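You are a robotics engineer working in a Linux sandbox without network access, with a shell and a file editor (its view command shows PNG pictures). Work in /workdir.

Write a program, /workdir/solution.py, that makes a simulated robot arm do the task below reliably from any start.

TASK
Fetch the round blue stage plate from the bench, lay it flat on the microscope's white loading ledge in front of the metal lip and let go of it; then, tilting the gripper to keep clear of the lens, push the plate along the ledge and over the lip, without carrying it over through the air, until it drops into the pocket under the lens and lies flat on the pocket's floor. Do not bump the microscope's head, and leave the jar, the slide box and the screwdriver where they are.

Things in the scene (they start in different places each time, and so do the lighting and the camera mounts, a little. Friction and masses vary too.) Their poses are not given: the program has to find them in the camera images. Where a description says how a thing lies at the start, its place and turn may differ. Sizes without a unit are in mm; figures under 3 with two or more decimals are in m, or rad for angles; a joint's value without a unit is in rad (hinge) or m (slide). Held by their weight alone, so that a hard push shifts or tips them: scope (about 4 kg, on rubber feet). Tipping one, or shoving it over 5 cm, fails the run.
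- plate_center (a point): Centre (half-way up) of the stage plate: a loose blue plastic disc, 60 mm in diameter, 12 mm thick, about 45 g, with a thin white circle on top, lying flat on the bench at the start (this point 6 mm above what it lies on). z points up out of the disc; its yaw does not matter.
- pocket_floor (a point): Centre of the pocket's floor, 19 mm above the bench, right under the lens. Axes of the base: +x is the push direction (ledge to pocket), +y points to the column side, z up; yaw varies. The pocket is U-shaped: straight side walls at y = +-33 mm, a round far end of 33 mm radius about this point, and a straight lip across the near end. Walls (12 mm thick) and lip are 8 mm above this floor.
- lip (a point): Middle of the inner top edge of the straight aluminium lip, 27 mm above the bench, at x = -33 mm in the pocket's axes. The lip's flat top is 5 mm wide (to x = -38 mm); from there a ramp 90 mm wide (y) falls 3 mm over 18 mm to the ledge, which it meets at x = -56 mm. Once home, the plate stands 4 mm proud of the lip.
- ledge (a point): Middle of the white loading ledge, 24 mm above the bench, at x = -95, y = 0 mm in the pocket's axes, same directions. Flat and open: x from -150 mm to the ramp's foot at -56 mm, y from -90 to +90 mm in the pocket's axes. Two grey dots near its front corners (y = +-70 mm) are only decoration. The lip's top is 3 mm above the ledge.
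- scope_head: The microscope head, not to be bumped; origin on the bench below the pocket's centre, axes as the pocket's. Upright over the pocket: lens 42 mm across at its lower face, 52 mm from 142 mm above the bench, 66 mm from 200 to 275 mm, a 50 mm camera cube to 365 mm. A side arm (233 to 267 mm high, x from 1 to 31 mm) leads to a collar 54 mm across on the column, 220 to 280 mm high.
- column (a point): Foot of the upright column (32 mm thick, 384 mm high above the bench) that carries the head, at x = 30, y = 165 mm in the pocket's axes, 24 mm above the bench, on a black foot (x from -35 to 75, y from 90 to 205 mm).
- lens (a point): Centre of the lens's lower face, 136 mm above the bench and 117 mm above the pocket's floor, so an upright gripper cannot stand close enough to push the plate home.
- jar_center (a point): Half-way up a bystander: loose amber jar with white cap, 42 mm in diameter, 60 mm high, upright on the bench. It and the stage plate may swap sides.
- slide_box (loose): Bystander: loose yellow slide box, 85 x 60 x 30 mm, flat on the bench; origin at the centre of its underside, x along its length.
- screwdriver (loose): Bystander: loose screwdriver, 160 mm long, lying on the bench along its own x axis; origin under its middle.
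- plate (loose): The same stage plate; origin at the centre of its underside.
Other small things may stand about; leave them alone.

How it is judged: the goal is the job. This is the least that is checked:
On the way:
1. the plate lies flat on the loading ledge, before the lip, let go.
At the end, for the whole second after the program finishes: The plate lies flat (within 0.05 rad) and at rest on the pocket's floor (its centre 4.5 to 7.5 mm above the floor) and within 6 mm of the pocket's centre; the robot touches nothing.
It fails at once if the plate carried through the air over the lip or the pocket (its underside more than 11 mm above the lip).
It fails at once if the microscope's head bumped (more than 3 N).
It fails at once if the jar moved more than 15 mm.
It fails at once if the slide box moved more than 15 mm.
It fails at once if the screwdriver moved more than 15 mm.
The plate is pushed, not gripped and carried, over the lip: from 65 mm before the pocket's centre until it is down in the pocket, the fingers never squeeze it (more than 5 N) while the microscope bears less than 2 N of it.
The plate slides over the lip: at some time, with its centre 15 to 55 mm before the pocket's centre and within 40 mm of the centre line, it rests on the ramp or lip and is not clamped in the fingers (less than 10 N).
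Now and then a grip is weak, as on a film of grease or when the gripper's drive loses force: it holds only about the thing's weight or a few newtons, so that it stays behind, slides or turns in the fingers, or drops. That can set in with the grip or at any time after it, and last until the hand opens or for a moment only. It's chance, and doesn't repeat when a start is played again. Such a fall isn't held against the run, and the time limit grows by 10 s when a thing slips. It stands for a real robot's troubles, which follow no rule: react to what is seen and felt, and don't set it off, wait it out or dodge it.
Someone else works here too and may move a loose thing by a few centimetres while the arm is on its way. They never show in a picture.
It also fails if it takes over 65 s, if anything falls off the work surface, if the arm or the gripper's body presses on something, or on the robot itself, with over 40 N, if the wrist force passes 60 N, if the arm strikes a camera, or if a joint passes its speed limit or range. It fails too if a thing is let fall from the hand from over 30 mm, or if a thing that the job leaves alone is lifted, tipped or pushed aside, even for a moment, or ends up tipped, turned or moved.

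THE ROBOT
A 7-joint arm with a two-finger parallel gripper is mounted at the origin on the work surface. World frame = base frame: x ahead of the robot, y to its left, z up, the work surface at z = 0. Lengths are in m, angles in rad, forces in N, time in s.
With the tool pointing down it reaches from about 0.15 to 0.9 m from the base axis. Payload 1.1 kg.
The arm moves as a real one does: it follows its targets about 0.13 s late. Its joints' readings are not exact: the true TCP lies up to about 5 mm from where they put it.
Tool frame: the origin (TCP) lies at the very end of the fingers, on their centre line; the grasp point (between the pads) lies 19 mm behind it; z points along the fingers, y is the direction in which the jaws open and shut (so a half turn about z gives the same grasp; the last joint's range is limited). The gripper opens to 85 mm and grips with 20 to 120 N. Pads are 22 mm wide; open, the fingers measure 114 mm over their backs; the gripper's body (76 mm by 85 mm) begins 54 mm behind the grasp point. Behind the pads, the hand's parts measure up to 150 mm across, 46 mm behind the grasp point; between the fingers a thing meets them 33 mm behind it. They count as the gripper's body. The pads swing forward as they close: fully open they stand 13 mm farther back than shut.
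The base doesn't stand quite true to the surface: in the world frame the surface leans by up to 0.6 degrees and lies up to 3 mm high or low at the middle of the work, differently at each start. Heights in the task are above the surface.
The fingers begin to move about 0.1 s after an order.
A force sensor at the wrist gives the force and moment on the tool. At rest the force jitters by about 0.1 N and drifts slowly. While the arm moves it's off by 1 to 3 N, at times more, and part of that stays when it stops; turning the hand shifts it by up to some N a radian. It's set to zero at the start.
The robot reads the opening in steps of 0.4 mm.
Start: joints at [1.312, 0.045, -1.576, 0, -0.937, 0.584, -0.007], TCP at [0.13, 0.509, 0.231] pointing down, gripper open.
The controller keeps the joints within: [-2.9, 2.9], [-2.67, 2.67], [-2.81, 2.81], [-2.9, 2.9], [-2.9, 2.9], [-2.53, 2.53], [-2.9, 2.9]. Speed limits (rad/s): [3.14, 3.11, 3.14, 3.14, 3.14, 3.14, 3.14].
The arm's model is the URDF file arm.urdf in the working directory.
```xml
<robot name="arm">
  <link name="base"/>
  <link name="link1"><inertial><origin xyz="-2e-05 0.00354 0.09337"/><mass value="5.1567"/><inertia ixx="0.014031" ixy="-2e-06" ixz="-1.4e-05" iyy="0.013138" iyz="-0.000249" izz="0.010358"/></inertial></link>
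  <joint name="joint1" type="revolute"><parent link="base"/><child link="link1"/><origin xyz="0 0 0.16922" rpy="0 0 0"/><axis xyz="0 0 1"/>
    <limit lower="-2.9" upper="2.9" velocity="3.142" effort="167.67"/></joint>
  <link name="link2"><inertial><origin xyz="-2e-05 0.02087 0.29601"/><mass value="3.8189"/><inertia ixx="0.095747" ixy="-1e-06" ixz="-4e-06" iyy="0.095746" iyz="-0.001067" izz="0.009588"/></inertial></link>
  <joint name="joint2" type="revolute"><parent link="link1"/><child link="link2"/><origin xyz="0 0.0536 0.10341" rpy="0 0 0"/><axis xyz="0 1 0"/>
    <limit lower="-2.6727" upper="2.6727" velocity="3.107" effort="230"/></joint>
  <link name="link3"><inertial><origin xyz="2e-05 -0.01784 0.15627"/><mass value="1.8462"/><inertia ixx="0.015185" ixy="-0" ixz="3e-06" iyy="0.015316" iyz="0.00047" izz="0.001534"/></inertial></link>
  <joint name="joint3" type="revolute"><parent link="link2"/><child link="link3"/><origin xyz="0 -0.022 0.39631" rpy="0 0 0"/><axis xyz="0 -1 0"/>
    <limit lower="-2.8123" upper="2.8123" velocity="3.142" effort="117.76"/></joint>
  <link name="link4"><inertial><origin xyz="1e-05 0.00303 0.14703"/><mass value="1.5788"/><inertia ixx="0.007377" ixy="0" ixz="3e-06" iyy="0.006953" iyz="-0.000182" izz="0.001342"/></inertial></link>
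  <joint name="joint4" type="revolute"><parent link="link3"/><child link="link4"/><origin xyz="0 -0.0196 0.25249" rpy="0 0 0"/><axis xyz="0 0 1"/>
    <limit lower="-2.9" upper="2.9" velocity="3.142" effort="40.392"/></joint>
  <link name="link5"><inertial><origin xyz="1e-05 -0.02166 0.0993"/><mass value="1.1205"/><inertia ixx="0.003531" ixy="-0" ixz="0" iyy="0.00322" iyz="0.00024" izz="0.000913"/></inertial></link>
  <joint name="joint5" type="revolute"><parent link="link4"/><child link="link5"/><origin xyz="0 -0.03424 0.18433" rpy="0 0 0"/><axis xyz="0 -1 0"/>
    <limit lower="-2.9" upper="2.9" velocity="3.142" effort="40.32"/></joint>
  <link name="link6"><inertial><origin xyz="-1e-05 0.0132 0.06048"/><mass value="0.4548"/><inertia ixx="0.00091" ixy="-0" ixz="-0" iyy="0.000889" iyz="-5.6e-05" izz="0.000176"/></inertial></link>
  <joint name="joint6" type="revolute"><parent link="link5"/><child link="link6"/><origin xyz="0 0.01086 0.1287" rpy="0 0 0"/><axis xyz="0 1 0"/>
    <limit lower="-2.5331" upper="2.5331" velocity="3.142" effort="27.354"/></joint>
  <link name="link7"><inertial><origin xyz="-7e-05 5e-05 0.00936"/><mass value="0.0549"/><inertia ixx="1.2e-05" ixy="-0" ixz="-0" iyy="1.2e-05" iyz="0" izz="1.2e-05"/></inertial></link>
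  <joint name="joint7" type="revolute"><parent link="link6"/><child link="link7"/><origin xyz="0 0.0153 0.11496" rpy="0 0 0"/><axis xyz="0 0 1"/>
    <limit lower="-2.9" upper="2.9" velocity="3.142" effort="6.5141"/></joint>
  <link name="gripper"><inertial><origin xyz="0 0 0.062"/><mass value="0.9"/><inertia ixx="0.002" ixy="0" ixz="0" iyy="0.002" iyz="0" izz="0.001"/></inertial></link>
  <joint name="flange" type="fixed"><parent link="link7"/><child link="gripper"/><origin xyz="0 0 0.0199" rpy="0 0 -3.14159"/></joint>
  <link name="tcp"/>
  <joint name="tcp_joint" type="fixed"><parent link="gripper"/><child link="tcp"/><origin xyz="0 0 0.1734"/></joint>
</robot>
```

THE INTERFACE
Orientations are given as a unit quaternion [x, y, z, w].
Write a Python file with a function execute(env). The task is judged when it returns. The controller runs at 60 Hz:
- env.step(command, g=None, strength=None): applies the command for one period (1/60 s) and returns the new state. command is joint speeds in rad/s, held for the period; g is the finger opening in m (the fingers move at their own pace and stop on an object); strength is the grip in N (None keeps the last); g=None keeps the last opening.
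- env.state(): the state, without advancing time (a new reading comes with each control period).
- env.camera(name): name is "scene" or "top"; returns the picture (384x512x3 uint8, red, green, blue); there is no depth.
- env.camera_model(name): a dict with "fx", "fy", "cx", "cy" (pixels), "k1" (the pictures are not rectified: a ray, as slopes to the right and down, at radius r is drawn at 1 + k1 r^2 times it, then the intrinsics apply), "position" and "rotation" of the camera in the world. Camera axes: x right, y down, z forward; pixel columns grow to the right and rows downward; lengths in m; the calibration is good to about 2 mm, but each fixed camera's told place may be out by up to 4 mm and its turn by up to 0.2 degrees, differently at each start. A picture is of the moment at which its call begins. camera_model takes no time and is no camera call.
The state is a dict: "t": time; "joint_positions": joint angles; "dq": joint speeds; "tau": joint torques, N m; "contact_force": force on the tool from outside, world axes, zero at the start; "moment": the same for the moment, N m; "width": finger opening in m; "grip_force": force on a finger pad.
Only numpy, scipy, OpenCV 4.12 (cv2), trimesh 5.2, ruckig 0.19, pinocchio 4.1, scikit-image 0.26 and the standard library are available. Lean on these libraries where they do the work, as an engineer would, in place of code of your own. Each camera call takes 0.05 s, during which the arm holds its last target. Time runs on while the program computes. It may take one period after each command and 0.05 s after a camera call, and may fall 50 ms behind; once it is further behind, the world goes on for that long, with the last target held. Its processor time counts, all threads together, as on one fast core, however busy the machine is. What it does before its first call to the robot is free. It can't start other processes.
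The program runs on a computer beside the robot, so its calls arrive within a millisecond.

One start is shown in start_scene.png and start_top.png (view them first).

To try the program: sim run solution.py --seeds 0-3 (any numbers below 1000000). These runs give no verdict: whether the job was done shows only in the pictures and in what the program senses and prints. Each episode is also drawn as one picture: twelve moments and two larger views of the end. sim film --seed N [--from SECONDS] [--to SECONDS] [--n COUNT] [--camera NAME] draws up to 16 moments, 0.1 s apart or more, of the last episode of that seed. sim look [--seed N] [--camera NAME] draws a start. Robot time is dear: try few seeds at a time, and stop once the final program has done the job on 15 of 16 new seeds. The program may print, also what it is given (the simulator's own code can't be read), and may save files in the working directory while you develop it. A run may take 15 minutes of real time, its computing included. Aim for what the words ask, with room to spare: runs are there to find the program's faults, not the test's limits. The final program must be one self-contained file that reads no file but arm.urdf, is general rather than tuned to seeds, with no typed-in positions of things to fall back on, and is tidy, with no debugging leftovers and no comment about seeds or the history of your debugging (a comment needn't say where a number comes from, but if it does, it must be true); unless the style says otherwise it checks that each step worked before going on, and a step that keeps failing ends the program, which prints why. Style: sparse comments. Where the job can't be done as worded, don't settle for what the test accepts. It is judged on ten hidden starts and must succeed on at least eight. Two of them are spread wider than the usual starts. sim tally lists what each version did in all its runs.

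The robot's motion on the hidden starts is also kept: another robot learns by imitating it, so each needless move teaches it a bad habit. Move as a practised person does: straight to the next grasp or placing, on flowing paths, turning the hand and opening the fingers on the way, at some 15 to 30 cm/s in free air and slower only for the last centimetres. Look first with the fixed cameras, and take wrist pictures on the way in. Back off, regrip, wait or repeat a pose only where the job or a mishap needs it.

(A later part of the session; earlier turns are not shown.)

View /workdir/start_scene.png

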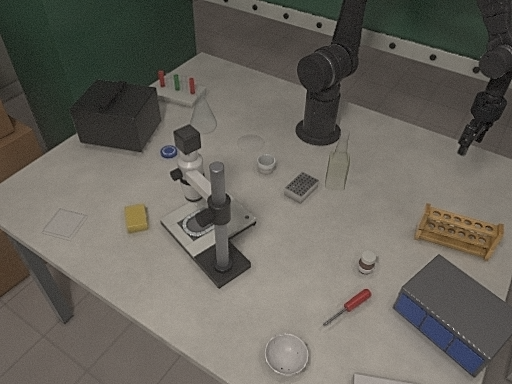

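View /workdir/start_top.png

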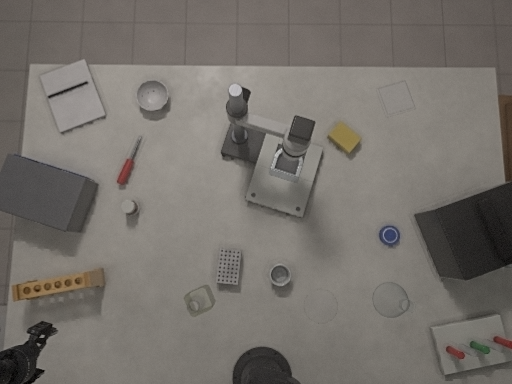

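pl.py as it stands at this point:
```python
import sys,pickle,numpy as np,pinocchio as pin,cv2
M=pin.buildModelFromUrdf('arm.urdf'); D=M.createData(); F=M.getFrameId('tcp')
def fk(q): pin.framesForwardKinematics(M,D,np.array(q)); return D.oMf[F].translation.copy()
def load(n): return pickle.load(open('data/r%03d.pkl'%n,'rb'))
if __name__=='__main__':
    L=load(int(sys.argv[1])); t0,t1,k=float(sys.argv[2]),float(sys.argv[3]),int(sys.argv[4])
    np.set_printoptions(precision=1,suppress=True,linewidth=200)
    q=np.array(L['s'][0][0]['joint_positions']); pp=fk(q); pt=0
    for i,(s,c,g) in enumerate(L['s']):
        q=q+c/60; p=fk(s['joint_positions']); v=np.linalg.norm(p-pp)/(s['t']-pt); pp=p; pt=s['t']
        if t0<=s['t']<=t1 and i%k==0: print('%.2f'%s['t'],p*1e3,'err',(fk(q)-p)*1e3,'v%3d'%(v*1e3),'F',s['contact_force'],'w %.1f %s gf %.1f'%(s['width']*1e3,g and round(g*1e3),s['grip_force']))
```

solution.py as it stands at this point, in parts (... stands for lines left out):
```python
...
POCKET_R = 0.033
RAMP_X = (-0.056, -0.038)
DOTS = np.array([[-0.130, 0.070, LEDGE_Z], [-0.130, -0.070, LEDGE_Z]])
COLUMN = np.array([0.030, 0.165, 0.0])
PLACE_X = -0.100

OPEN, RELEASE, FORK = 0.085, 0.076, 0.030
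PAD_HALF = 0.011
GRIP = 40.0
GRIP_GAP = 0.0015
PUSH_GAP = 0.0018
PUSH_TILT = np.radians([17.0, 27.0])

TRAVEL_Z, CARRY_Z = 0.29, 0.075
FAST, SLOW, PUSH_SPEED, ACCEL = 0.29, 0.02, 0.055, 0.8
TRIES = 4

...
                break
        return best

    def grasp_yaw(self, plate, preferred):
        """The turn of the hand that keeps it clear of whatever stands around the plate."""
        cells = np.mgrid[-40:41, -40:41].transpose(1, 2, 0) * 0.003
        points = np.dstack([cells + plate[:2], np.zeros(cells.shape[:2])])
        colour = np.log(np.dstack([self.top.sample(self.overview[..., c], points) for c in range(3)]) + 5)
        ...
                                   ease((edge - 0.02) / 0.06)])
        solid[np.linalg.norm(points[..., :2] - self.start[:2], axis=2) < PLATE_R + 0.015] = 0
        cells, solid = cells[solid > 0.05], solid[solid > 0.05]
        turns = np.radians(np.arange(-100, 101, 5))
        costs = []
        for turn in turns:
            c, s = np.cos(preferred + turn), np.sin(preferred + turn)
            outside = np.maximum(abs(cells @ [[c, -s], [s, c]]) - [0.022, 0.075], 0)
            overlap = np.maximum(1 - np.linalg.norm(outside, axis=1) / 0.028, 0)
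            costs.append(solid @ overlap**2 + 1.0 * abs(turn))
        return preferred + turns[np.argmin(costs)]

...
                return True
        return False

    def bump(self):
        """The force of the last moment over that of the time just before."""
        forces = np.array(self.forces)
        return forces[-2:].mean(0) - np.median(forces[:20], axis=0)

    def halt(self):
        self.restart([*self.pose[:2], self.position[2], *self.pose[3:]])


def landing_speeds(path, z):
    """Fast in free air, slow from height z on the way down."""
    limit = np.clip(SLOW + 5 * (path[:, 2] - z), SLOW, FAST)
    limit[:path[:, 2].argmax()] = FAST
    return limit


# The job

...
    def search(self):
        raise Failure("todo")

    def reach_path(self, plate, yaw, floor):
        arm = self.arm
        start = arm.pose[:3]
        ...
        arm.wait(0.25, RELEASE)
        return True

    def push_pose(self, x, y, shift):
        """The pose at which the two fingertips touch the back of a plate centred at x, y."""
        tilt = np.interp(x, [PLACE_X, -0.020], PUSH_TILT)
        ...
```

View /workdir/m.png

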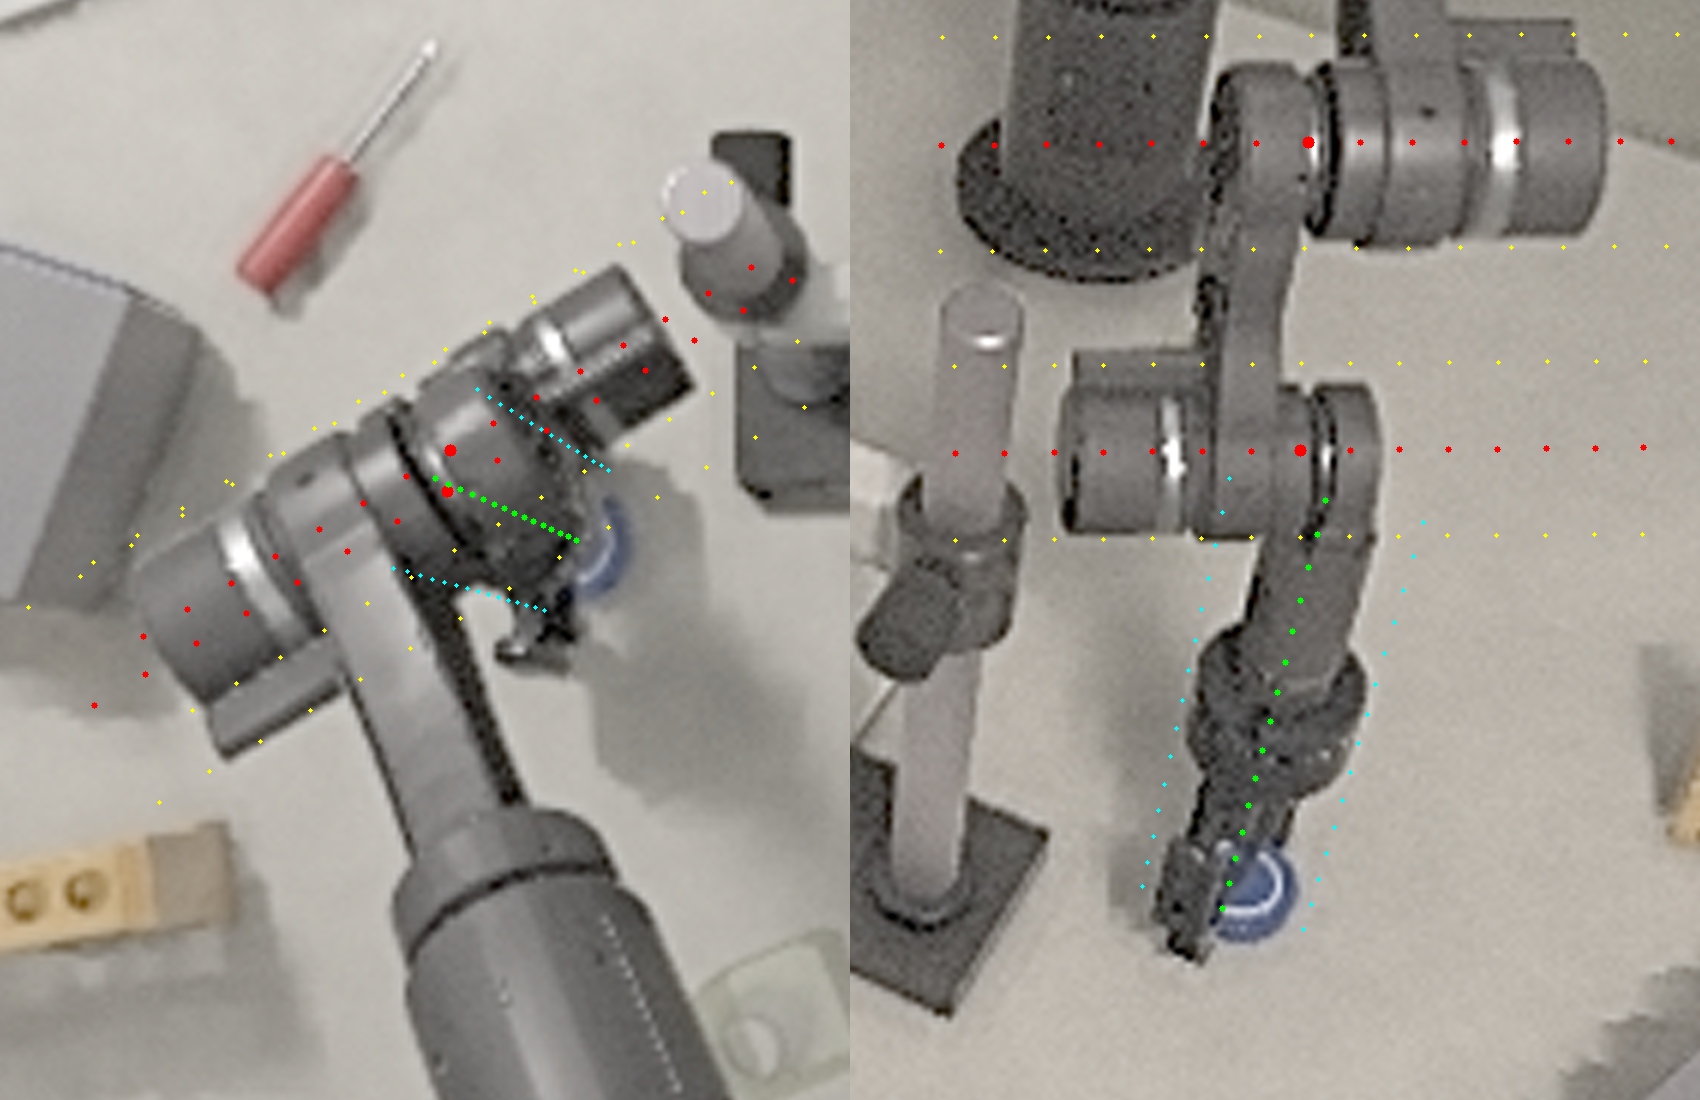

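```bash
cd /workdir; python - <<'E'
s=open('solution.py').read()
def rep(a,b,new):
    global s
    i=s.index(a); j=s.index(b,i); s=s[:i]+new+s[j:]
s=s.replace("COLUMN = np.array([0.030, 0.165, 0.0])\n",'''# The microscope's upper parts as upright cylinders: x, y, radius, bottom, top.
POSTS = np.array([
    [0, 0, 0.026, 0.136, 0.200], [0, 0, 0.035, 0.200, 0.365], [0.045, 0, 0.022, 0.200, 0.260],
    [0.016, 0.050, 0.020, 0.233, 0.267], [0.016, 0.085, 0.020, 0.233, 0.267], [0.016, 0.120, 0.020, 0.233, 0.267],
    [0.030, 0.165, 0.016, 0, 0.384], [0.030, 0.165, 0.027, 0.220, 0.280], [0.075, 0.165, 0.022, 0.230, 0.270]])
# The hand and wrist as balls: way behind the TCP, along the jaws, along the wrist's motor, radius.
BALLS = np.array([
    [0.025, 0.045, 0, 0.016], [0.025, -0.045, 0, 0.016], [0.065, 0.055, 0, 0.024], [0.065, -0.055, 0, 0.024],
    [0.105, 0, 0, 0.046], [0.140, 0, 0, 0.046], [0.175, 0, 0, 0.044], [0.225, 0, 0, 0.032], [0.265, 0, 0, 0.032],
    [0.308, 0, 0, 0.037], [0.308, 0, 0.032, 0.037], [0.308, 0, 0.064, 0.037], [0.308, 0, 0.095, 0.037]])
MARGIN = 0.025
''')
s=s.replace("GRIP = 40.0","GRIP = 25.0").replace("0.29, 0.02, 0.055","0.29, 0.014, 0.055")
s=s.replace('''# Vision
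''','''def tool_axis(yaw, tilt):
    return np.stack([np.cos(yaw) * np.sin(tilt), np.sin(yaw) * np.sin(tilt), -np.cos(tilt)], -1)


def heel_height(tilt, width):
    """Height of the fingertips' lowest corner over the TCP."""
    return swing(width) * np.cos(tilt) - PAD_HALF * np.sin(tilt)


# Vision
''')
rep("    def grasp_yaw","        cells = np.mgrid",'''    def crowding(self, plate, yaws):
        """For each turn of the open hand, how much it would crowd whatever stands around the plate."""
''')
rep("        turns = np.radians","\n\n# Motion",'''        costs = []
        for c, s in zip(np.cos(yaws), np.sin(yaws)):
            outside = np.maximum(abs(cells @ [[c, -s], [s, c]]) - [0.022, 0.075], 0)
            costs.append(solid @ np.maximum(1 - np.linalg.norm(outside, axis=1) / 0.028, 0) ** 2)
        return np.array(costs)
''')
rep("def skirt","class Arm",'''def clearance(poses, scope):
    """Least distance from the hand and wrist to the microscope's upper parts, for each pose."""
    yaw = poses[:, 3]
    axis = tool_axis(yaw, poses[:, 4])
    jaws = np.c_[-np.sin(yaw), np.cos(yaw), 0 * yaw]
    wrist = (poses[:, :3] - BALLS[-1, 0] * axis) * [1, 1, 0]
    forearm = wrist / np.linalg.norm(wrist, axis=1, keepdims=True) - 0.5 * UP
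    motor = np.cross(axis, forearm)
    motor /= np.linalg.norm(motor, axis=1, keepdims=True)
    balls = scope.local(poses[:, None, :3] + BALLS[:, :3] @ np.stack([-axis, jaws, motor], 1))[:, :, None]
    aside = np.linalg.norm(balls[..., :2] - POSTS[:, :2], axis=-1) - POSTS[:, 2]
    over = np.maximum(POSTS[:, 3] - balls[..., 2], balls[..., 2] - POSTS[:, 4])
    distance = np.hypot(np.maximum(aside, 0), np.maximum(over, 0)) + np.minimum(np.maximum(aside, over), 0)
    return (distance - BALLS[:, 3:]).min((1, 2))


def skirt(path, scope):
    """Bow a path away from the microscope as far as the hand and wrist need."""
    bow = np.sin(np.pi * progress(path[:, :2]))[:, None] * np.r_[-scope.axes[0], 0, 0]
    needed = min(MARGIN, clearance(path[[0, -1]], scope).min() - 0.003)
    for depth in np.arange(0, 0.2, 0.01):
        if clearance((path + depth * bow)[::8], scope).min() >= needed:
            return path + depth * bow
    raise Failure("there is no way past the microscope")


def turning(points, start, end, share):
    """Add yaw and tilt to a path, so that they are done within this share of its way across."""
    return np.c_[points, start[3:] + (end[3:] - start[3:]) * ease(progress(points[:, :2]) / share)[:, None]]


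''')
rep("    def bump","def landing",'''    def bump(self):
        """The latest force over that of the time just before."""
        forces = np.array(self.forces)
        return forces[-1] - np.median(forces[:-4], axis=0)

    def landed(self):
        return self.velocity[2] < 0 and self.bump()[2] > 3 + 30 * np.linalg.norm(self.velocity)

    def halt(self, rise=0.0):
        """Stop pressing down at once; gives the height of the touch."""
        z = self.position[2]
        self.restart([*self.pose[:2], z + rise, *self.pose[3:]])
        return z


''')
s=s.replace('], 30)','] * 20, 20)')
rep("    def reach_path","    def push_pose",'''    def grasp_pose(self, plate, yaw):
        """The pose, near this yaw, in which the open fingers meet the surface on both sides of the plate."""
        yaws = self.scope.yaw + np.radians(np.arange(-100, 101, 5))
        costs = self.eyes.crowding(plate, yaws) + abs(yaws - yaw)
        index, tilts = (a.ravel() for a in np.meshgrid(range(len(yaws)), np.radians([0, 4, 8, 12, 16])))
        yaws, costs = yaws[index], costs[index]
        xy = plate[:2] + (swing(2 * PLATE_R) + 0.005) * tool_axis(yaws, tilts)[:, :2]
        poses = np.c_[xy, plate[2] - PLATE_H / 2 - heel_height(tilts, OPEN), yaws, tilts]
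        room = np.minimum(clearance(poses, self.scope), clearance(poses + [0, 0, 0.06, 0, 0], self.scope))
        best = np.argmin(costs + 5 * tilts + (np.maximum(MARGIN - room, 0) / 0.004) ** 2)
        if room[best] < 0.008:
            raise Failure("the plate lies too close to the microscope to be grasped")
        return poses[best]

    def reach_path(self, goal):
        start = self.arm.pose
        offset = np.r_[goal[:2] - start[:2], 0]
        if np.linalg.norm(offset) > 0.5:
            via = [np.r_[start[:2] + s * offset[:2], TRAVEL_Z] for s in (0.25, 0.7)] + [goal[:3] + 0.22 * UP]
        else:
            via = [start[:3] + offset]
        points = curve(start[:3], *via, goal[:3] + 0.04 * UP, goal[:3] - 0.014 * UP)
        return skirt(turning(points, start, goal, 0.95), self.scope)

    def pick(self, plate):
        arm = self.arm
        goal = self.grasp_pose(plate, self.scope.yaw)
        path = self.reach_path(goal)
        rows = deque(timed(path, landing_speeds(path, goal[2] + 0.008)))
        looks = [0.16, 0.05]
        while not (arm.pose[2] < goal[2] + 0.04 and arm.landed()):
            if not rows:
                raise Failure("nothing was felt under the fingers")
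            arm.step(rows.popleft(), OPEN)
            if looks and np.linalg.norm((arm.pose - goal)[:3]) < looks[0]:
                looks.pop(0)
                seen = self.eyes.plate(plate[2], plate, side_first=True)
                print("look", arm.state["t"], plate, seen)
                if seen is not None and np.linalg.norm(seen - plate) > 0.005:
                    plate, old, goal = seen, goal, self.grasp_pose(seen, goal[3])
                    path = np.array([arm.pose, *rows])
                    way = (path[0, 2] - path[:, 2]) / max(path[0, 2] - goal[2] - 0.028, 0.01)
                    path += ease(way)[:, None] * (goal - old)
                    rows = deque(timed(path, landing_speeds(path, goal[2] + 0.008), np.linalg.norm(arm.velocity)))

        # The fingertips swing down as they close, so the hand rises first.
        tilt = goal[4]
        rise = heel_height(tilt, OPEN) - heel_height(tilt, 2 * PLATE_R) + GRIP_GAP
        touch = arm.halt(0.002)
        print("touch", arm.state["t"], touch - goal[2], goal, goal[3] - self.scope.yaw, clearance(goal[None], self.scope))
        grip = np.r_[arm.pose[:2], touch + rise, arm.pose[3:]]
        for _ in range(6):
            arm.step(grip)
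        arm.wait(0.4, 0.045)
        print("grip", arm.state["t"], arm.state["width"], arm.state["grip_force"])
        self.lift = LEDGE_Z + PLATE_H / 2 - plate[2]
        return self.holding()

    def holding(self):
        return abs(self.arm.state["width"] - 2 * PLATE_R) < 0.005

    def place(self):
        arm, scope = self.arm, self.scope
        start = arm.pose
        goal = np.r_[scope.world([PLACE_X, 0, start[2] + self.lift]), scope.yaw, start[4]]
        high = start[2] + CARRY_Z
        points = curve(start[:3], np.r_[start[:2], high], np.r_[(start + goal)[:2] / 2, high], np.r_[goal[:2], high],
                       goal[:3] + 0.012 * UP, goal[:3] - 0.014 * UP)
        path = skirt(turning(points, start, goal, 0.85), scope)
        print("carry clearance", clearance(path, scope).min())
        touched = arm.follow(path, landing_speeds(path, goal[2] + 0.006),
                             lambda: not self.holding() or (arm.pose[2] < goal[2] + 0.025 and arm.landed()))
        if not self.holding():
            return False
        if not touched:
            raise Failure("no ledge was felt under the plate")
        touch = arm.halt()
        print("placed", arm.state["t"], touch - goal[2])
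        self.ledge = touch + heel_height(goal[4], 2 * PLATE_R) - GRIP_GAP
        arm.wait(0.25, RELEASE)
        return True

''')
open('solution.py','w').write(s)
E
cat solution.py wrap.py > dev.py; sim run dev.py --seeds 3;  python pl.py 1 1.5 30 3
```

```text
seed 3: ran (14.63 s)
  peaks (forces smoothed over 0.04 s; joint_speed as a share of its limit): {'wrist_N': 11.99, 'joint_speed': 0.68}; upsets: ['plate was moved 25 mm at 1.4 s']
  printed:
    look 2.15 [0.4654 0.2799 0.006 ] [0.4532 0.3016 0.006 ]
    look 2.6833 [0.4532 0.3016 0.006 ] [0.4525 0.3023 0.006 ]
    touch 4.0667 -0.00015918988386859172 [ 0.4532  0.3003 -0.0112 -1.5189  0.1396] -1.5707963267948966 [0.0391]
    grip 4.5667 0.058618 27.071886956691742
    carry clearance 0.02678878781333497
    placed 7.7333 -0.0020557651784956915
    on ledge 8.6833 [-0.1045 -0.001   0.03  ] 0.034503
    end [-0.0012  0.0005  0.025 ]
    log 1
seed 3 drawn, picture: /workdir/pics/film_12_3.png
1 run
1.52 [324.1 375.  218.9] err [ 21.  -14.5  -4.5] v198 F [-1.9 -1.8 -1.6] w 85.0 85 gf 0.0
1.57 [332.3 369.5 217.5] err [ 21.3 -14.8  -4.9] v201 F [-0.7 -2.8  0.6] w 85.0 85 gf 0.0
1.62 [340.7 363.8 216. ] err [ 21.7 -15.2  -5.4] v205 F [-0.9 -0.6  2.1] w 85.0 85 gf 0.0
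1.67 [349.2 358.1 214.3] err [ 22.2 -15.7  -6. ] v209 F [-1.6 -0.3  0.9] w 85.0 85 gf 0.0
1.72 [358.  352.2 212.3] err [ 22.7 -16.1  -6.6] v214 F [ 1.9 -1.3  2.5] w 85.0 85 gf 0.0
1.77 [366.9 346.1 210.1] err [ 23.3 -16.6  -7.4] v223 F [-0.4 -1.2  1.8] w 85.0 85 gf 0.0
1.82 [376.2 340.  207.6] err [ 23.9 -17.2  -8.4] v231 F [-0.1 -0.8 -0.3] w 85.0 85 gf 0.0
1.87 [385.7 333.6 204.8] err [ 24.5 -17.8  -9.7] v237 F [ 0.  -1.7 -0.9] w 85.0 85 gf 0.0
1.92 [395.6 327.  201.5] err [ 24.9 -18.3 -11.4] v251 F [ 0.5 -2.1 -2. ] w 85.0 85 gf 0.0
1.97 [405.8 320.2 197.6] err [ 24.9 -18.5 -13.4] v258 F [ 0.3 -2.  -0.1] w 85.0 85 gf 0.0
2.02 [416.  313.1 193. ] err [ 24.1 -17.8 -15.5] v266 F [-0.9  1.5  1.7] w 85.0 85 gf 0.0
2.07 [425.1 305.1 187.5] err [ 23.3 -15.6 -17.6] v263 F [-2.6 -1.1  1.5] w 85.0 85 gf 0.0
2.12 [433.6 297.4 181.2] err [ 21.6 -12.6 -19.6] v261 F [-2.1 -1.4  1.5] w 85.0 85 gf 0.0
2.22 [450.4 286.7 167.3] err [  9.8  -5.2 -14.2] v234 F [ 0.7 -1.7 -0.1] w 85.0 85 gf 0.0
2.27 [455.9 283.8 162.1] err [  7.3  -4.3 -17.5] v139 F [ 1.6 -0.9 -0.3] w 85.0 85 gf 0.0
2.32 [459.8 282.3 157.2] err [  4.7  -3.4 -20.9] v130 F [ 0.9 -1.4  0.1] w 85.0 85 gf 0.0
2.37 [463.  281.5 150.9] err [  1.5  -2.  -23.7] v149 F [0.8 0.3 0.9] w 85.0 85 gf 0.0
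2.42 [464.8 280.9 142.9] err [ -1.2   0.3 -26.4] v173 F [-0.7 -1.7  3. ] w 85.0 85 gf 0.0
2.47 [465.5 280.8 133.5] err [ -3.4   3.1 -29.5] v195 F [-0.7 -0.9  0.9] w 85.0 85 gf 0.0
2.52 [465.7 281.2 122.9] err [ -5.2   5.8 -32.4] v223 F [-1.5 -1.5  0.9] w 85.0 85 gf 0.0
2.57 [464.7 283.1 110.8] err [ -6.2   7.3 -34.1] v257 F [-1.5 -1.3 -0.1] w 85.0 85 gf 0.0
2.62 [462.8 285.9  97.4] err [ -6.    7.8 -34.4] v280 F [-0.3 -0.4 -1.8] w 85.0 85 gf 0.0
2.67 [460.8 288.8  83.6] err [ -5.5   7.6 -33.6] v286 F [ 1.1  0.3 -3.5] w 85.0 85 gf 0.0
2.77 [456.7 293.5  57.4] err [ -2.4   4.9 -18.8] v234 F [-0.1 -1.1 -2.4] w 85.0 85 gf 0.0
2.82 [454.7 294.4  48.6] err [ -1.1   5.2 -19.5] v158 F [-1.1 -0.8 -0.7] w 85.0 85 gf 0.0
2.87 [454.8 296.3  41.2] err [ -1.5   3.8 -19.9] v151 F [-0.1 -1.3 -0.7] w 85.0 85 gf 0.0
2.92 [455.3 298.2  33.7] err [ -2.1   2.  -18.4] v156 F [-0.7 -0.3 -1.2] w 85.0 85 gf 0.0
2.97 [455.1 299.2  26.2] err [ -1.9   1.  -15.6] v149 F [ 0.3 -1.3 -1.4] w 85.0 85 gf 0.0
3.02 [454.6 299.5  19.3] err [ -1.4   0.8 -12.4] v129 F [-0.9 -1.3 -0.8] w 85.0 85 gf 0.0
3.07 [454.2 299.5  13.6] err [-0.9  0.8 -9.6] v105 F [-1.4 -1.9  0.1] w 85.0 85 gf 0.0
3.12 [453.9 299.6   9.2] err [-0.7  0.7 -7.4] v 80 F [-1.7 -0.2 -0.7] w 85.0 85 gf 0.0
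3.17 [453.9 299.9   5.9] err [-0.6  0.4 -5.8] v 59 F [-0.7 -0.4 -0.8] w 85.0 85 gf 0.0
3.22 [453.9 300.2   3.5] err [-0.7  0.  -4.8] v 43 F [-0.5 -1.7  0.1] w 85.0 85 gf 0.0
3.27 [453.9 300.5   1.6] err [-0.7 -0.3 -4. ] v 33 F [-0.2 -0.7 -0.4] w 85.0 85 gf 0.0
3.32 [454.  300.7   0.2] err [-0.8 -0.4 -3.4] v 25 F [-0.  -1.2  0. ] w 85.0 85 gf 0.0
3.37 [454.  300.9  -0.9] err [-0.7 -0.6 -3. ] v 22 F [-0.8 -1.1 -0.5] w 85.0 85 gf 0.0
3.42 [454.  301.   -1.8] err [-0.7 -0.7 -2.8] v 16 F [-0.7 -0.5 -0.1] w 85.0 85 gf 0.0
3.47 [453.9 301.   -2.6] err [-0.7 -0.8 -2.7] v 14 F [-0.8 -0.7 -0.3] w 85.0 85 gf 0.0
3.52 [453.9 301.1  -3.3] err [-0.7 -0.8 -2.7] v 11 F [-0.6 -0.7  0. ] w 85.0 85 gf 0.0
3.57 [453.8 301.1  -4.1] err [-0.6 -0.8 -2.6] v 16 F [-0.9 -0.6  0.3] w 85.0 85 gf 0.0
3.62 [453.8 301.1  -4.8] err [-0.6 -0.9 -2.6] v 13 F [-0.4 -0.6 -0.4] w 85.0 85 gf 0.0
3.67 [453.7 301.1  -5.6] err [-0.5 -0.8 -2.5] v 18 F [-0.6 -0.8  0.1] w 85.0 85 gf 0.0
3.72 [453.6 301.1  -6.3] err [-0.4 -0.8 -2.4] v 16 F [-0.5 -0.9  0.1] w 85.0 85 gf 0.0
3.77 [453.6 301.1  -7.1] err [-0.4 -0.8 -2.4] v 15 F [-0.1 -0.5  0.2] w 85.0 85 gf 0.0
3.82 [453.5 301.1  -7.9] err [-0.3 -0.8 -2.3] v 15 F [ 0.2 -0.6  0.2] w 85.0 85 gf 0.0
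3.87 [453.5 301.1  -8.6] err [-0.3 -0.8 -2.3] v 14 F [-0.8 -0.3 -0.1] w 85.0 85 gf 0.0
3.92 [453.4 301.1  -9.3] err [-0.2 -0.8 -2.2] v 14 F [-0.2 -0.3  0.2] w 85.0 85 gf 0.0
3.97 [453.4 301.1 -10. ] err [-0.2 -0.9 -2.2] v 14 F [-0.5 -0.5  0.2] w 85.0 85 gf 0.0
4.02 [453.4 301.1 -10.8] err [-0.2 -0.9 -2.2] v 12 F [ 0.  -0.9 -0.1] w 85.0 85 gf 0.0
4.07 [453.5 301.1 -11.4] err [-0.3 -0.9 -2.3] v 11 F [-1.2 -0.9  4.9] w 85.0 85 gf 2.6
4.12 [453.6 301.1 -11.6] err [-0.4 -0.9  5.8] v  3 F [-3.7 -0.2 11.6] w 85.0 None gf 6.0
4.17 [453.5 301.2 -11.5] err [-0.3 -0.9  9.4] v  9 F [-3.  -1.2  7.4] w 85.0 None gf 3.9
4.22 [453.6 301.1 -10.4] err [-0.4 -0.9  8.4] v 31 F [ 0.9 -0.6 -0.3] w 85.0 45 gf 0.0
4.27 [453.1 300.6  -8.6] err [ 0.1 -0.4  6.5] v 43 F [ 0.6 -0.5 -0.2] w 85.0 45 gf 0.0
4.32 [452.4 299.9  -6.9] err [0.8 0.3 4.9] v 33 F [-0.2 -1.   0. ] w 79.4 45 gf 0.0
4.37 [452.1 299.6  -5.8] err [1.1 0.6 3.8] v 20 F [-0.5 -1.2  0.1] w 72.7 45 gf 0.0
4.42 [452.2 299.6  -5.1] err [1.  0.6 3. ] v 18 F [ 2.3 -1.2  3.9] w 65.7 45 gf 2.6
4.47 [454.1 300.3  -3.4] err [-0.8  0.   1.4] v 55 F [ 3.1 -2.3  9.4] w 58.6 45 gf 28.4
4.52 [454.3 300.4  -2.7] err [-1.1 -0.1  0.7] v 10 F [ 0.1 -0.5 -0.5] w 58.6 45 gf 27.1
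4.57 [453.8 299.9  -2.7] err [-0.6  0.3  0.6] v 10 F [-0.5 -0.7 -0.3] w 58.6 45 gf 27.1
4.62 [453.6 299.8  -2.7] err [-0.4  0.5  1. ] v  2 F [-0.5 -0.9 -0.7] w 58.6 None gf 27.1
4.67 [453.6 299.7  -2.6] err [-0.4  0.5  2.4] v  4 F [-0.3 -0.5 -0.8] w 58.6 None gf 27.1
4.72 [453.4 299.6  -2.2] err [-0.2  0.6  5.2] v 12 F [-0.5 -0.2 -1.2] w 58.6 None gf 27.1
4.77 [453.1 299.2  -1.1] err [-0.1  0.6  9.4] v 32 F [-1.  -0.6 -1.8] w 58.6 None gf 27.1
4.82 [452.8 299.    1.5] err [-0.2 -0.  14. ] v 63 F [-0.8 -0.1 -2.1] w 58.6 None gf 27.1
4.87 [452.4 299.    6. ] err [-0.8 -1.8 18.6] v104 F [-0.7  0.7 -2.4] w 58.6 None gf 27.1
4.92 [451.9 298.7  12.5] err [-1.9 -4.8 22.1] v144 F [-0.5  0.2 -2.9] w 58.6 None gf 27.1
4.97 [451.1 297.9  21. ] err [-3.5 -8.8 23. ] v182 F [-0.8 -0.3 -2. ] w 58.6 None gf 27.1
5.02 [450.7 296.5  31.3] err [ -6.1 -13.2  20.6] v219 F [ 0.6 -0.2 -2.1] w 58.6 None gf 27.1
5.07 [450.8 294.4  42.2] err [ -9.6 -18.1  16.2] v217 F [ 2.  -1.2 -0.1] w 58.6 None gf 27.1
5.12 [449.4 290.5  51.8] err [-12.3 -22.4  12. ] v206 F [ 1.6 -1.2 -0.3] w 58.6 None gf 27.1
5.17 [446.4 284.7  59.6] err [-13.9 -26.3   8.3] v202 F [ 0.7 -0.9 -0.3] w 58.6 None gf 27.1
5.22 [442.2 277.6  65.5] err [-14.6 -30.    5.2] v205 F [-0.4 -2.2 -0. ] w 58.6 None gf 27.1
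5.27 [437.4 268.7  70.2] err [-14.7 -32.3   2.2] v238 F [ 2.2 -1.  -1.5] w 58.6 None gf 27.1
5.32 [431.4 257.3  73.6] err [-13.1 -32.   -0.7] v280 F [ 1.3 -2.1  0.2] w 58.6 None gf 27.1
5.37 [425.5 245.4  75.8] err [-11.1 -30.9  -2.8] v256 F [ 1.6 -0.7  0.8] w 58.6 None gf 27.1
5.42 [420.8 234.1  76.9] err [-10.  -30.3  -3.9] v239 F [-0.4  0.7  0.9] w 58.6 None gf 27.1
5.47 [416.6 223.1  77.3] err [ -8.9 -29.9  -4.4] v233 F [-1.   0.4 -2.1] w 58.6 None gf 27.1
5.52 [412.7 212.2  77.5] err [ -7.5 -29.2  -4.5] v229 F [-1.3 -0.8 -1.5] w 58.6 None gf 27.1
5.57 [409.2 201.5  77.4] err [ -6.1 -27.9  -4.5] v221 F [ 1.7 -0.9 -0.2] w 58.6 None gf 27.1
5.62 [406.5 190.8  77.4] err [ -4.8 -26.   -4.4] v219 F [-0.  -0.2 -0.5] w 58.6 None gf 27.1
5.67 [404.7 180.2  77.5] err [ -4.1 -24.1  -4.6] v209 F [-0.6 -0.8  0.4] w 58.6 None gf 27.1
5.72 [403.3 170.3  77.6] err [ -3.6 -23.   -4.7] v191 F [-1.5  1.3  2.1] w 58.6 None gf 27.1
5.77 [402.2 161.3  77.7] err [ -2.9 -22.9  -4.7] v177 F [-0.5 -0.7  0.1] w 58.6 None gf 27.1
5.82 [401.2 152.6  77.6] err [ -1.9 -23.3  -4.7] v175 F [ 0.6 -1.  -1.7] w 58.6 None gf 27.1
5.87 [400.6 143.7  77.5] err [ -1.  -23.8  -4.6] v179 F [-0.5  1.5 -0.4] w 58.6 None gf 27.1
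5.92 [400.3 134.7  77.5] err [ -0.1 -24.3  -4.6] v181 F [-3.1  1.  -0.7] w 58.6 None gf 27.1
5.97 [400.5 125.4  77.5] err [  1.  -24.9  -4.5] v187 F [-0.1  1.1 -0.2] w 58.6 None gf 27.1
6.02 [401.  115.9  77.5] err [  2.1 -25.7  -4.5] v193 F [-0.8 -1.5 -1.9] w 58.6 None gf 27.1
6.07 [402.  106.1  77.5] err [  3.2 -26.5  -4.5] v199 F [-0.2 -2.  -0.2] w 58.6 None gf 27.1
6.12 [403.4  95.9  77.5] err [  4.3 -27.4  -4.7] v208 F [ 1.1 -2.3 -0.3] w 58.6 None gf 27.1
6.17 [405.3  85.4  77.5] err [  5.3 -28.2  -5.1] v215 F [-0.7 -1.9 -0.6] w 58.6 None gf 27.1
6.22 [407.8  74.6  77.3] err [  6.2 -28.4  -5.9] v225 F [-2.1 -0.4 -0.7] w 58.6 None gf 27.1
6.27 [410.7  63.4  77.4] err [  6.6 -28.1  -7.3] v232 F [-0.9  1.6 -0.4] w 58.6 None gf 27.1
6.32 [413.2  52.2  76.6] err [  7.3 -26.6  -8.7] v229 F [-1.  -0.1 -0.9] w 58.6 None gf 27.1
6.37 [415.4  41.3  74.8] err [  7.8 -23.6  -9.7] v221 F [-0.5  0.8 -1.2] w 58.6 None gf 27.1
6.42 [418.1  31.2  72.7] err [  7.1 -19.2 -10.9] v205 F [ 0.8 -0.2 -1.6] w 58.6 None gf 27.1
6.47 [420.9  22.6  70.2] err [  5.4 -13.9 -12.2] v177 F [ 0.4 -2.1 -0.9] w 58.6 None gf 27.1
6.52 [423.3  15.9  67.1] err [  3.5  -8.4 -13.4] v141 F [-0.8 -1.8 -1. ] w 58.6 None gf 27.1
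6.57 [425.1  11.5  63.6] err [  1.7  -4.2 -15. ] v108 F [-0.4 -0.7 -0.5] w 58.6 None gf 27.1
6.62 [427.7   9.2  60.3] err [ -0.9  -1.9 -16.8] v 93 F [ 0.4 -0.4  0.2] w 58.6 None gf 27.1
6.67 [430.1   8.3  56.3] err [ -3.3  -1.  -16.8] v 97 F [ 1.2  0.4 -0.4] w 58.6 None gf 27.1
6.72 [430.6   8.1  51.1] err [ -3.8  -0.8 -14.9] v108 F [ 0.4 -0.1 -0.9] w 58.6 None gf 27.1
6.77 [429.6   8.2  45.7] err [ -2.8  -0.9 -11.9] v109 F [ 1.1  1.1 -0.7] w 58.6 None gf 27.1
6.82 [428.5   8.3  40.8] err [-1.7 -1.  -8.9] v 92 F [-0.1 -0.9 -1.1] w 58.6 None gf 27.1
6.87 [427.7   8.2  37. ] err [-0.9 -0.9 -6.6] v 68 F [ 0.2 -0.5 -1.9] w 58.6 None gf 27.1
6.92 [427.4   8.1  34.3] err [-0.6 -0.8 -5.1] v 46 F [ 0.9 -0.7 -1. ] w 58.6 None gf 27.1
6.97 [427.4   8.   32.4] err [-0.6 -0.7 -4. ] v 33 F [ 0.4  0.1 -1.1] w 58.6 None gf 27.1
7.02 [427.5   7.8  31. ] err [-0.7 -0.5 -3.4] v 25 F [ 0.5 -0.9 -0.5] w 58.6 None gf 27.1
7.07 [427.6   7.7  29.9] err [-0.8 -0.4 -3. ] v 19 F [ 0.1 -0.9 -0.4] w 58.6 None gf 27.1
7.12 [427.7   7.6  29. ] err [-0.9 -0.3 -2.8] v 18 F [ 0.5 -0.3 -1.1] w 58.6 None gf 27.1
7.17 [427.7   7.5  28.2] err [-0.9 -0.2 -2.8] v 14 F [-0.1 -0.8 -1.1] w 58.6 None gf 27.1
7.22 [427.8   7.4  27.5] err [-1.  -0.1 -2.8] v 13 F [ 0.3 -0.8 -1.2] w 58.6 None gf 27.1
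7.27 [427.7   7.4  26.7] err [-0.9 -0.1 -2.7] v 15 F [ 0.2 -0.5 -0.9] w 58.6 None gf 27.1
7.32 [427.7   7.3  26. ] err [-0.9 -0.  -2.6] v 14 F [-0.3 -0.6 -0.9] w 58.6 None gf 27.1
7.37 [427.7   7.3  25.2] err [-0.9  0.  -2.5] v 15 F [ 0.2 -0.5 -0.7] w 58.6 None gf 27.1
7.42 [427.6   7.3  24.5] err [-0.8  0.  -2.5] v 16 F [-0.1 -0.3 -1. ] w 58.6 None gf 27.1
7.47 [427.6   7.3  23.7] err [-0.8  0.  -2.4] v 14 F [ 0.1 -0.2 -0.6] w 58.6 None gf 27.1
7.52 [427.6   7.3  23. ] err [-0.8  0.  -2.4] v 13 F [ 0.5 -0.5 -1.3] w 58.6 None gf 27.1
7.57 [427.5   7.3  22.2] err [-0.7  0.  -2.4] v 13 F [ 0.2 -0.6 -1.2] w 58.6 None gf 27.1
7.62 [427.5   7.3  21.5] err [-0.7  0.  -2.3] v 15 F [ 0.  -0.6 -0.7] w 58.6 None gf 27.1
7.67 [427.5   7.3  20.8] err [-0.7  0.  -2.3] v 13 F [-0.2 -0.8 -0.5] w 58.6 None gf 27.1
7.72 [427.5   7.3  20.1] err [-0.7  0.  -2.3] v 15 F [-0.5 -1.   0.4] w 58.6 None gf 27.2
7.77 [427.6   7.2  19.6] err [-0.8  0.1  0.2] v  6 F [-2.6 -0.3 11.3] w 58.6 76 gf 28.1
7.82 [427.8   7.2  19.6] err [-1.   0.1  0.3] v  0 F [-2.6 -0.2 13. ] w 58.6 76 gf 28.2
7.87 [427.6   7.3  19.4] err [-0.8  0.   0.5] v 10 F [-1.5 -0.8 -0.6] w 62.3 76 gf 0.0
7.92 [427.6   7.2  19.4] err [-0.8  0.1  0.5] v  2 F [-0.6 -0.7 -0.7] w 69.4 76 gf 0.0
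7.97 [427.7   7.2  19.4] err [-0.9  0.1  0.4] v  0 F [-0.2 -0.4 -0.3] w 75.3 76 gf 0.0
8.02 [427.6   7.3  19.4] err [-0.9  0.   0.5] v  5 F [-0.3 -0.5 -0.2] w 76.1 76 gf 0.0
8.07 [427.7   7.2  19.4] err [-1.7  0.   0.6] v  1 F [ 0.1 -0.5 -0.2] w 76.1 76 gf 0.0
8.12 [427.6   7.3  19.4] err [-3.9 -0.1  0.9] v  8 F [ 0.6 -1.   0.1] w 76.1 76 gf 0.0
8.17 [426.3   7.2  19.3] err [-6.6 -0.2  1.5] v 38 F [ 0.6 -0.8 -0.4] w 76.1 76 gf 0.0
8.22 [424.    7.1  19.3] err [-9.7 -0.4  2.3] v 47 F [-0.3 -0.6 -0.6] w 76.1 76 gf 0.0
8.27 [420.8   6.9  19.6] err [-12.7  -0.6   2.7] v 75 F [-0.1  0.1  0.7] w 76.1 76 gf 0.0
8.32 [416.2   6.7  20.3] err [-14.4  -0.7   2.8] v105 F [ 0.8 -1.1  0.5] w 76.1 71 gf 0.0
8.37 [410.2   6.4  21.1] err [-14.8  -0.7   2.9] v125 F [ 0.  -1.3  1. ] w 76.1 58 gf 0.0
8.42 [403.8   6.1  21.9] err [-14.5  -0.8   2.8] v130 F [-0.  -1.5 -0.5] w 73.8 46 gf 0.0
8.47 [397.3   5.8  22.8] err [-13.6  -0.8   2.6] v131 F [ 0.8 -0.7  0.5] w 67.2 37 gf 0.0
8.52 [391.    5.5  23.7] err [-11.2  -0.6   2.3] v126 F [ 1.8 -1.   0.8] w 59.7 32 gf 0.0
8.57 [385.1   5.2  24.5] err [-7.7 -0.5  1.8] v110 F [ 0.7 -0.5 -0.5] w 52.3 30 gf 0.0
8.62 [380.5   5.   25.1] err [-3.9 -0.3  1.3] v 84 F [-1.  -0.6  0.1] w 44.9 30 gf 0.0
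8.67 [377.4   4.9  25.6] err [-1.  -0.2  0.8] v 49 F [-0.9 -0.5  0.5] w 37.1 30 gf 0.0
8.77 [376.1   4.7  26.5] err [ 0.5  0.  -0. ] v 11 F [-0.5 -0.1 -0.2] w 30.1 None gf 0.0
8.82 [376.6   4.6  26.7] err [ 0.9  0.1 -0.3] v 13 F [ 0.3 -0.5 -0.4] w 30.1 None gf 0.0
8.87 [377.    4.6  26.9] err [ 2.7  0.2 -0.4] v  9 F [-0.3 -0.6 -0.6] w 30.1 None gf 0.0
8.92 [377.3   4.6  26.6] err [ 5.1  0.4 -0.2] v 13 F [ 0.  -0.8 -0.1] w 30.1 None gf 0.0
9.07 [381.3   4.5  25.6] err [3.8 0.7 0.8] v 30 F [ 0.7  0.2 -0.2] w 30.1 None gf 0.0
9.12 [382.5   4.4  25.8] err [5.3 0.9 0.6] v 21 F [ 0.4 -0.8 -0.5] w 30.1 None gf 0.0
9.17 [384.2   4.4  26. ] err [6.1 1.1 0.4] v 34 F [ 0.1 -0.5  0.5] w 30.1 None gf 0.0
9.22 [386.7   4.5  26.4] err [5.9 1.2 0.1] v 54 F [-0.4 -0.1 -0. ] w 30.1 None gf 0.0
9.37 [393.1   5.   26.8] err [ 2.   0.8 -0.2] v 15 F [-0.4 -0.4 -0.1] w 30.1 None gf 0.1
9.42 [393.7   5.2  26.7] err [ 3.9  0.8 -0.1] v 14 F [-1.2 -0.4 -0.1] w 30.1 None gf 0.1
9.47 [395.1   5.4  26.8] err [ 5.1  0.9 -0.1] v 33 F [-0.6 -1.   0.4] w 30.1 None gf 0.1
9.52 [397.2   5.5  27. ] err [ 5.4  1.  -0.3] v 47 F [-0.2 -1.1  0.1] w 30.1 None gf 0.1
9.67 [403.2   6.3  27.2] err [ 2.   0.4 -0.5] v 16 F [ 0.2 -0.8  0.1] w 30.1 None gf 0.1
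9.72 [403.9   6.5  27.2] err [ 3.8  0.5 -0.4] v 14 F [-0.4 -0.8 -0.1] w 30.1 None gf 0.1
9.77 [405.3   6.6  27.3] err [ 4.8  0.6 -0.5] v 35 F [-0.1 -0.3  0.4] w 30.1 None gf 0.1
9.82 [407.5   6.8  27.5] err [ 5.1  0.6 -0.6] v 46 F [ 0.2 -0.4 -0.1] w 30.1 None gf 0.1
9.97 [413.3   7.4  27.5] err [ 1.9  0.3 -0.5] v 16 F [ 0.2 -1.1 -0.7] w 30.1 None gf 0.1
10.02 [414.    7.4  27.4] err [ 3.7  0.4 -0.4] v 13 F [-0.6 -0.1 -0.5] w 30.1 None gf 0.1
10.07 [415.4   7.6  27.5] err [ 4.8  0.4 -0.4] v 33 F [-0.2  0.3 -0.5] w 30.1 None gf 0.1
10.12 [417.6   7.7  27.7] err [ 5.1  0.4 -0.6] v 45 F [-0.8 -0.1 -0.5] w 30.1 None gf 0.1
10.27 [423.5   8.1  27.8] err [ 1.8  0.2 -0.6] v 18 F [ 0.2 -1.1 -0.1] w 30.1 None gf 0.1
10.32 [424.1   8.1  27.7] err [ 3.7  0.3 -0.4] v 15 F [-0.9 -1.3 -0.2] w 30.1 None gf 0.1
10.37 [425.5   8.2  27.8] err [ 4.8  0.3 -0.4] v 34 F [-1.6 -0.  -0.7] w 30.1 None gf 0.1
10.42 [427.7   8.3  28. ] err [ 5.1  0.4 -0.6] v 48 F [-1.1 -1.2 -1. ] w 30.1 None gf 0.1
10.57 [433.6   8.6  28. ] err [ 1.8  0.2 -0.6] v 17 F [ 0.  -0.2 -0.4] w 30.1 None gf 0.1
10.62 [434.2   8.6  27.9] err [ 3.7  0.3 -0.4] v 17 F [-0.9 -1.2 -0.7] w 30.1 None gf 0.1
10.67 [435.6   8.7  28.1] err [ 4.7  0.3 -0.4] v 36 F [-0.7 -0.8 -0.7] w 30.1 None gf 0.1
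10.72 [437.8   8.8  28.3] err [ 5.1  0.4 -0.5] v 47 F [ 0.3 -0.7 -1.1] w 30.1 None gf 0.1
10.87 [443.6   9.1  28.4] err [ 1.8  0.2 -0.5] v 18 F [-0.2 -0.6 -0.5] w 30.1 None gf 0.1
10.92 [444.3   9.2  28.3] err [ 3.6  0.3 -0.3] v 16 F [-0.8 -1.   0. ] w 30.1 None gf 0.1
10.97 [445.7   9.2  28.5] err [ 4.7  0.3 -0.2] v 33 F [-0.5 -0.6 -0.2] w 30.1 None gf 0.1
11.02 [447.9   9.3  28.8] err [ 5.1  0.3 -0.3] v 47 F [-0.2 -0.7  0. ] w 30.1 None gf 0.1
11.17 [453.7   9.6  29.1] err [ 1.8  0.2 -0.5] v 17 F [-0.1 -0.4 -0.4] w 30.1 None gf 0.1
11.22 [454.4   9.7  29.1] err [ 3.6  0.2 -0.2] v 17 F [-0.7 -0.5  0.1] w 30.1 None gf 0.1
11.27 [455.7   9.7  29.2] err [ 4.8  0.3 -0.1] v 30 F [-1.1 -0.5 -0.7] w 30.1 None gf 0.1
11.32 [457.9   9.9  29.6] err [ 5.1  0.3 -0.2] v 45 F [-1.4 -0.6 -0.4] w 30.1 None gf 0.1
11.47 [463.9  10.2  30.1] err [ 1.7  0.2 -0.6] v 18 F [-0.6 -0.4  0.1] w 30.1 None gf 0.2
11.52 [464.5  10.2  30. ] err [ 3.6  0.3 -0.3] v 14 F [-0.6 -0.3  0. ] w 30.1 None gf 0.2
11.57 [465.9  10.3  30.2] err [ 4.5  0.3 -0.3] v 34 F [-1.3  0.   0.7] w 30.1 None gf 0.2
11.62 [468.1  10.4  30.5] err [ 4.7  0.3 -0.5] v 47 F [-0.1 -0.5  0.4] w 30.1 None gf 0.2
11.77 [473.5  10.7  30.7] err [ 1.9  0.2 -0.6] v 20 F [-0.  -0.9 -0.3] w 30.1 None gf 0.0
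11.82 [474.2  10.7  30.6] err [ 3.9  0.3 -0.4] v 15 F [-0.6 -0.7 -0.8] w 30.1 None gf 0.0
11.87 [475.3  10.8  30.6] err [ 5.5  0.3 -0.4] v 29 F [ 0.3 -0.4 -0.9] w 30.1 None gf 0.1
11.92 [477.6  11.   30.8] err [ 6.   0.3 -0.5] v 50 F [ 0.5 -0.4  0.2] w 30.1 None gf 0.0
12.07 [484.9  11.5  31.1] err [ 1.5 -0.1 -0.9] v 24 F [ 0.2 -0.9 -0.3] w 30.1 None gf 0.0
12.12 [485.5  11.5  30.9] err [ 3.6  0.  -0.7] v 12 F [-0.2 -0.3  0.3] w 30.1 None gf 0.1
12.17 [486.5  11.7  30.7] err [ 5.3  0.  -0.5] v 24 F [-0.7 -0.8  0.1] w 30.1 None gf 0.1
12.22 [488.5  11.8  30.8] err [ 5.  -0.  -0.5] v 47 F [-1.1 -1.   0.4] w 30.1 None gf 0.1
12.27 [491.1  12.   31. ] err [ 2.9 -0.2 -0.7] v 51 F [-0.5 -0.3  0.4] w 30.1 None gf 0.0
12.32 [493.3  12.1  31.1] err [ 0.8 -0.3 -0.8] v 37 F [-0.  -0.3 -0.1] w 30.1 None gf 0.0
12.37 [494.5  12.2  31.1] err [-0.4 -0.4 -0.8] v 17 F [ 0.1 -0.6 -0.1] w 30.1 None gf 0.0
12.42 [494.8  12.2  30.9] err [-0.8 -0.4 -0.7] v  4 F [ 0.2 -0.4 -0.1] w 30.1 None gf 0.0
12.47 [494.8  12.2  30.9] err [-1.2 -0.4 -0.3] v  3 F [-0.4 -0.9 -0.1] w 30.1 None gf 0.0
12.52 [494.8  12.1  30.9] err [-2.8 -0.4  1. ] v  2 F [-0.1 -0.8 -0.2] w 30.1 None gf 0.0
12.57 [494.9  12.   31. ] err [-5.9 -0.5  3.3] v  4 F [-0.4 -0.7 -0.6] w 30.1 None gf 0.0
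12.62 [495.7  11.9  32.9] err [-11.4  -0.6   5.2] v 55 F [ 1.2 -0.6 -0.5] w 30.1 None gf 0.0
12.67 [494.6  11.9  35.8] err [-16.6  -0.9   7.3] v 74 F [ 1.2 -0.1  0.2] w 30.1 None gf 0.0
12.72 [490.4  12.1  39. ] err [-19.7  -1.5   9.9] v119 F [0.9 1.3 0.1] w 30.1 None gf 0.0
12.77 [484.5  12.3  43.3] err [-21.5  -2.1  11.8] v155 F [ 0.7 -0.9 -1. ] w 30.1 None gf 0.0
12.82 [477.8  12.3  48.7] err [-21.5  -2.4  11.9] v179 F [-0.5 -1.  -0.9] w 30.1 None gf 0.0
12.87 [470.8  12.1  54.7] err [-19.8  -2.5  10.1] v184 F [-0.3 -0.6 -0.6] w 30.1 None gf 0.0
12.92 [464.4  11.7  60.8] err [-17.2  -2.3   7. ] v169 F [1.9 0.4 0. ] w 30.1 None gf 0.0
12.97 [459.1  11.4  66.1] err [-14.1  -2.2   3.4] v139 F [ 1.3 -0.2  0.6] w 30.1 None gf 0.0
13.02 [455.1  11.2  70.2] err [-10.9  -2.   -0.1] v101 F [ 0.3 -0.2  0.7] w 30.1 None gf 0.0
13.07 [452.4  11.1  73. ] err [-8.3 -1.8 -2.7] v 63 F [-0.2 -0.5  0.6] w 30.1 None gf 0.0
13.12 [450.5  10.8  74.1] err [-6.4 -1.6 -3.9] v 35 F [-0.6 -0.6  0.3] w 30.1 None gf 0.0
```

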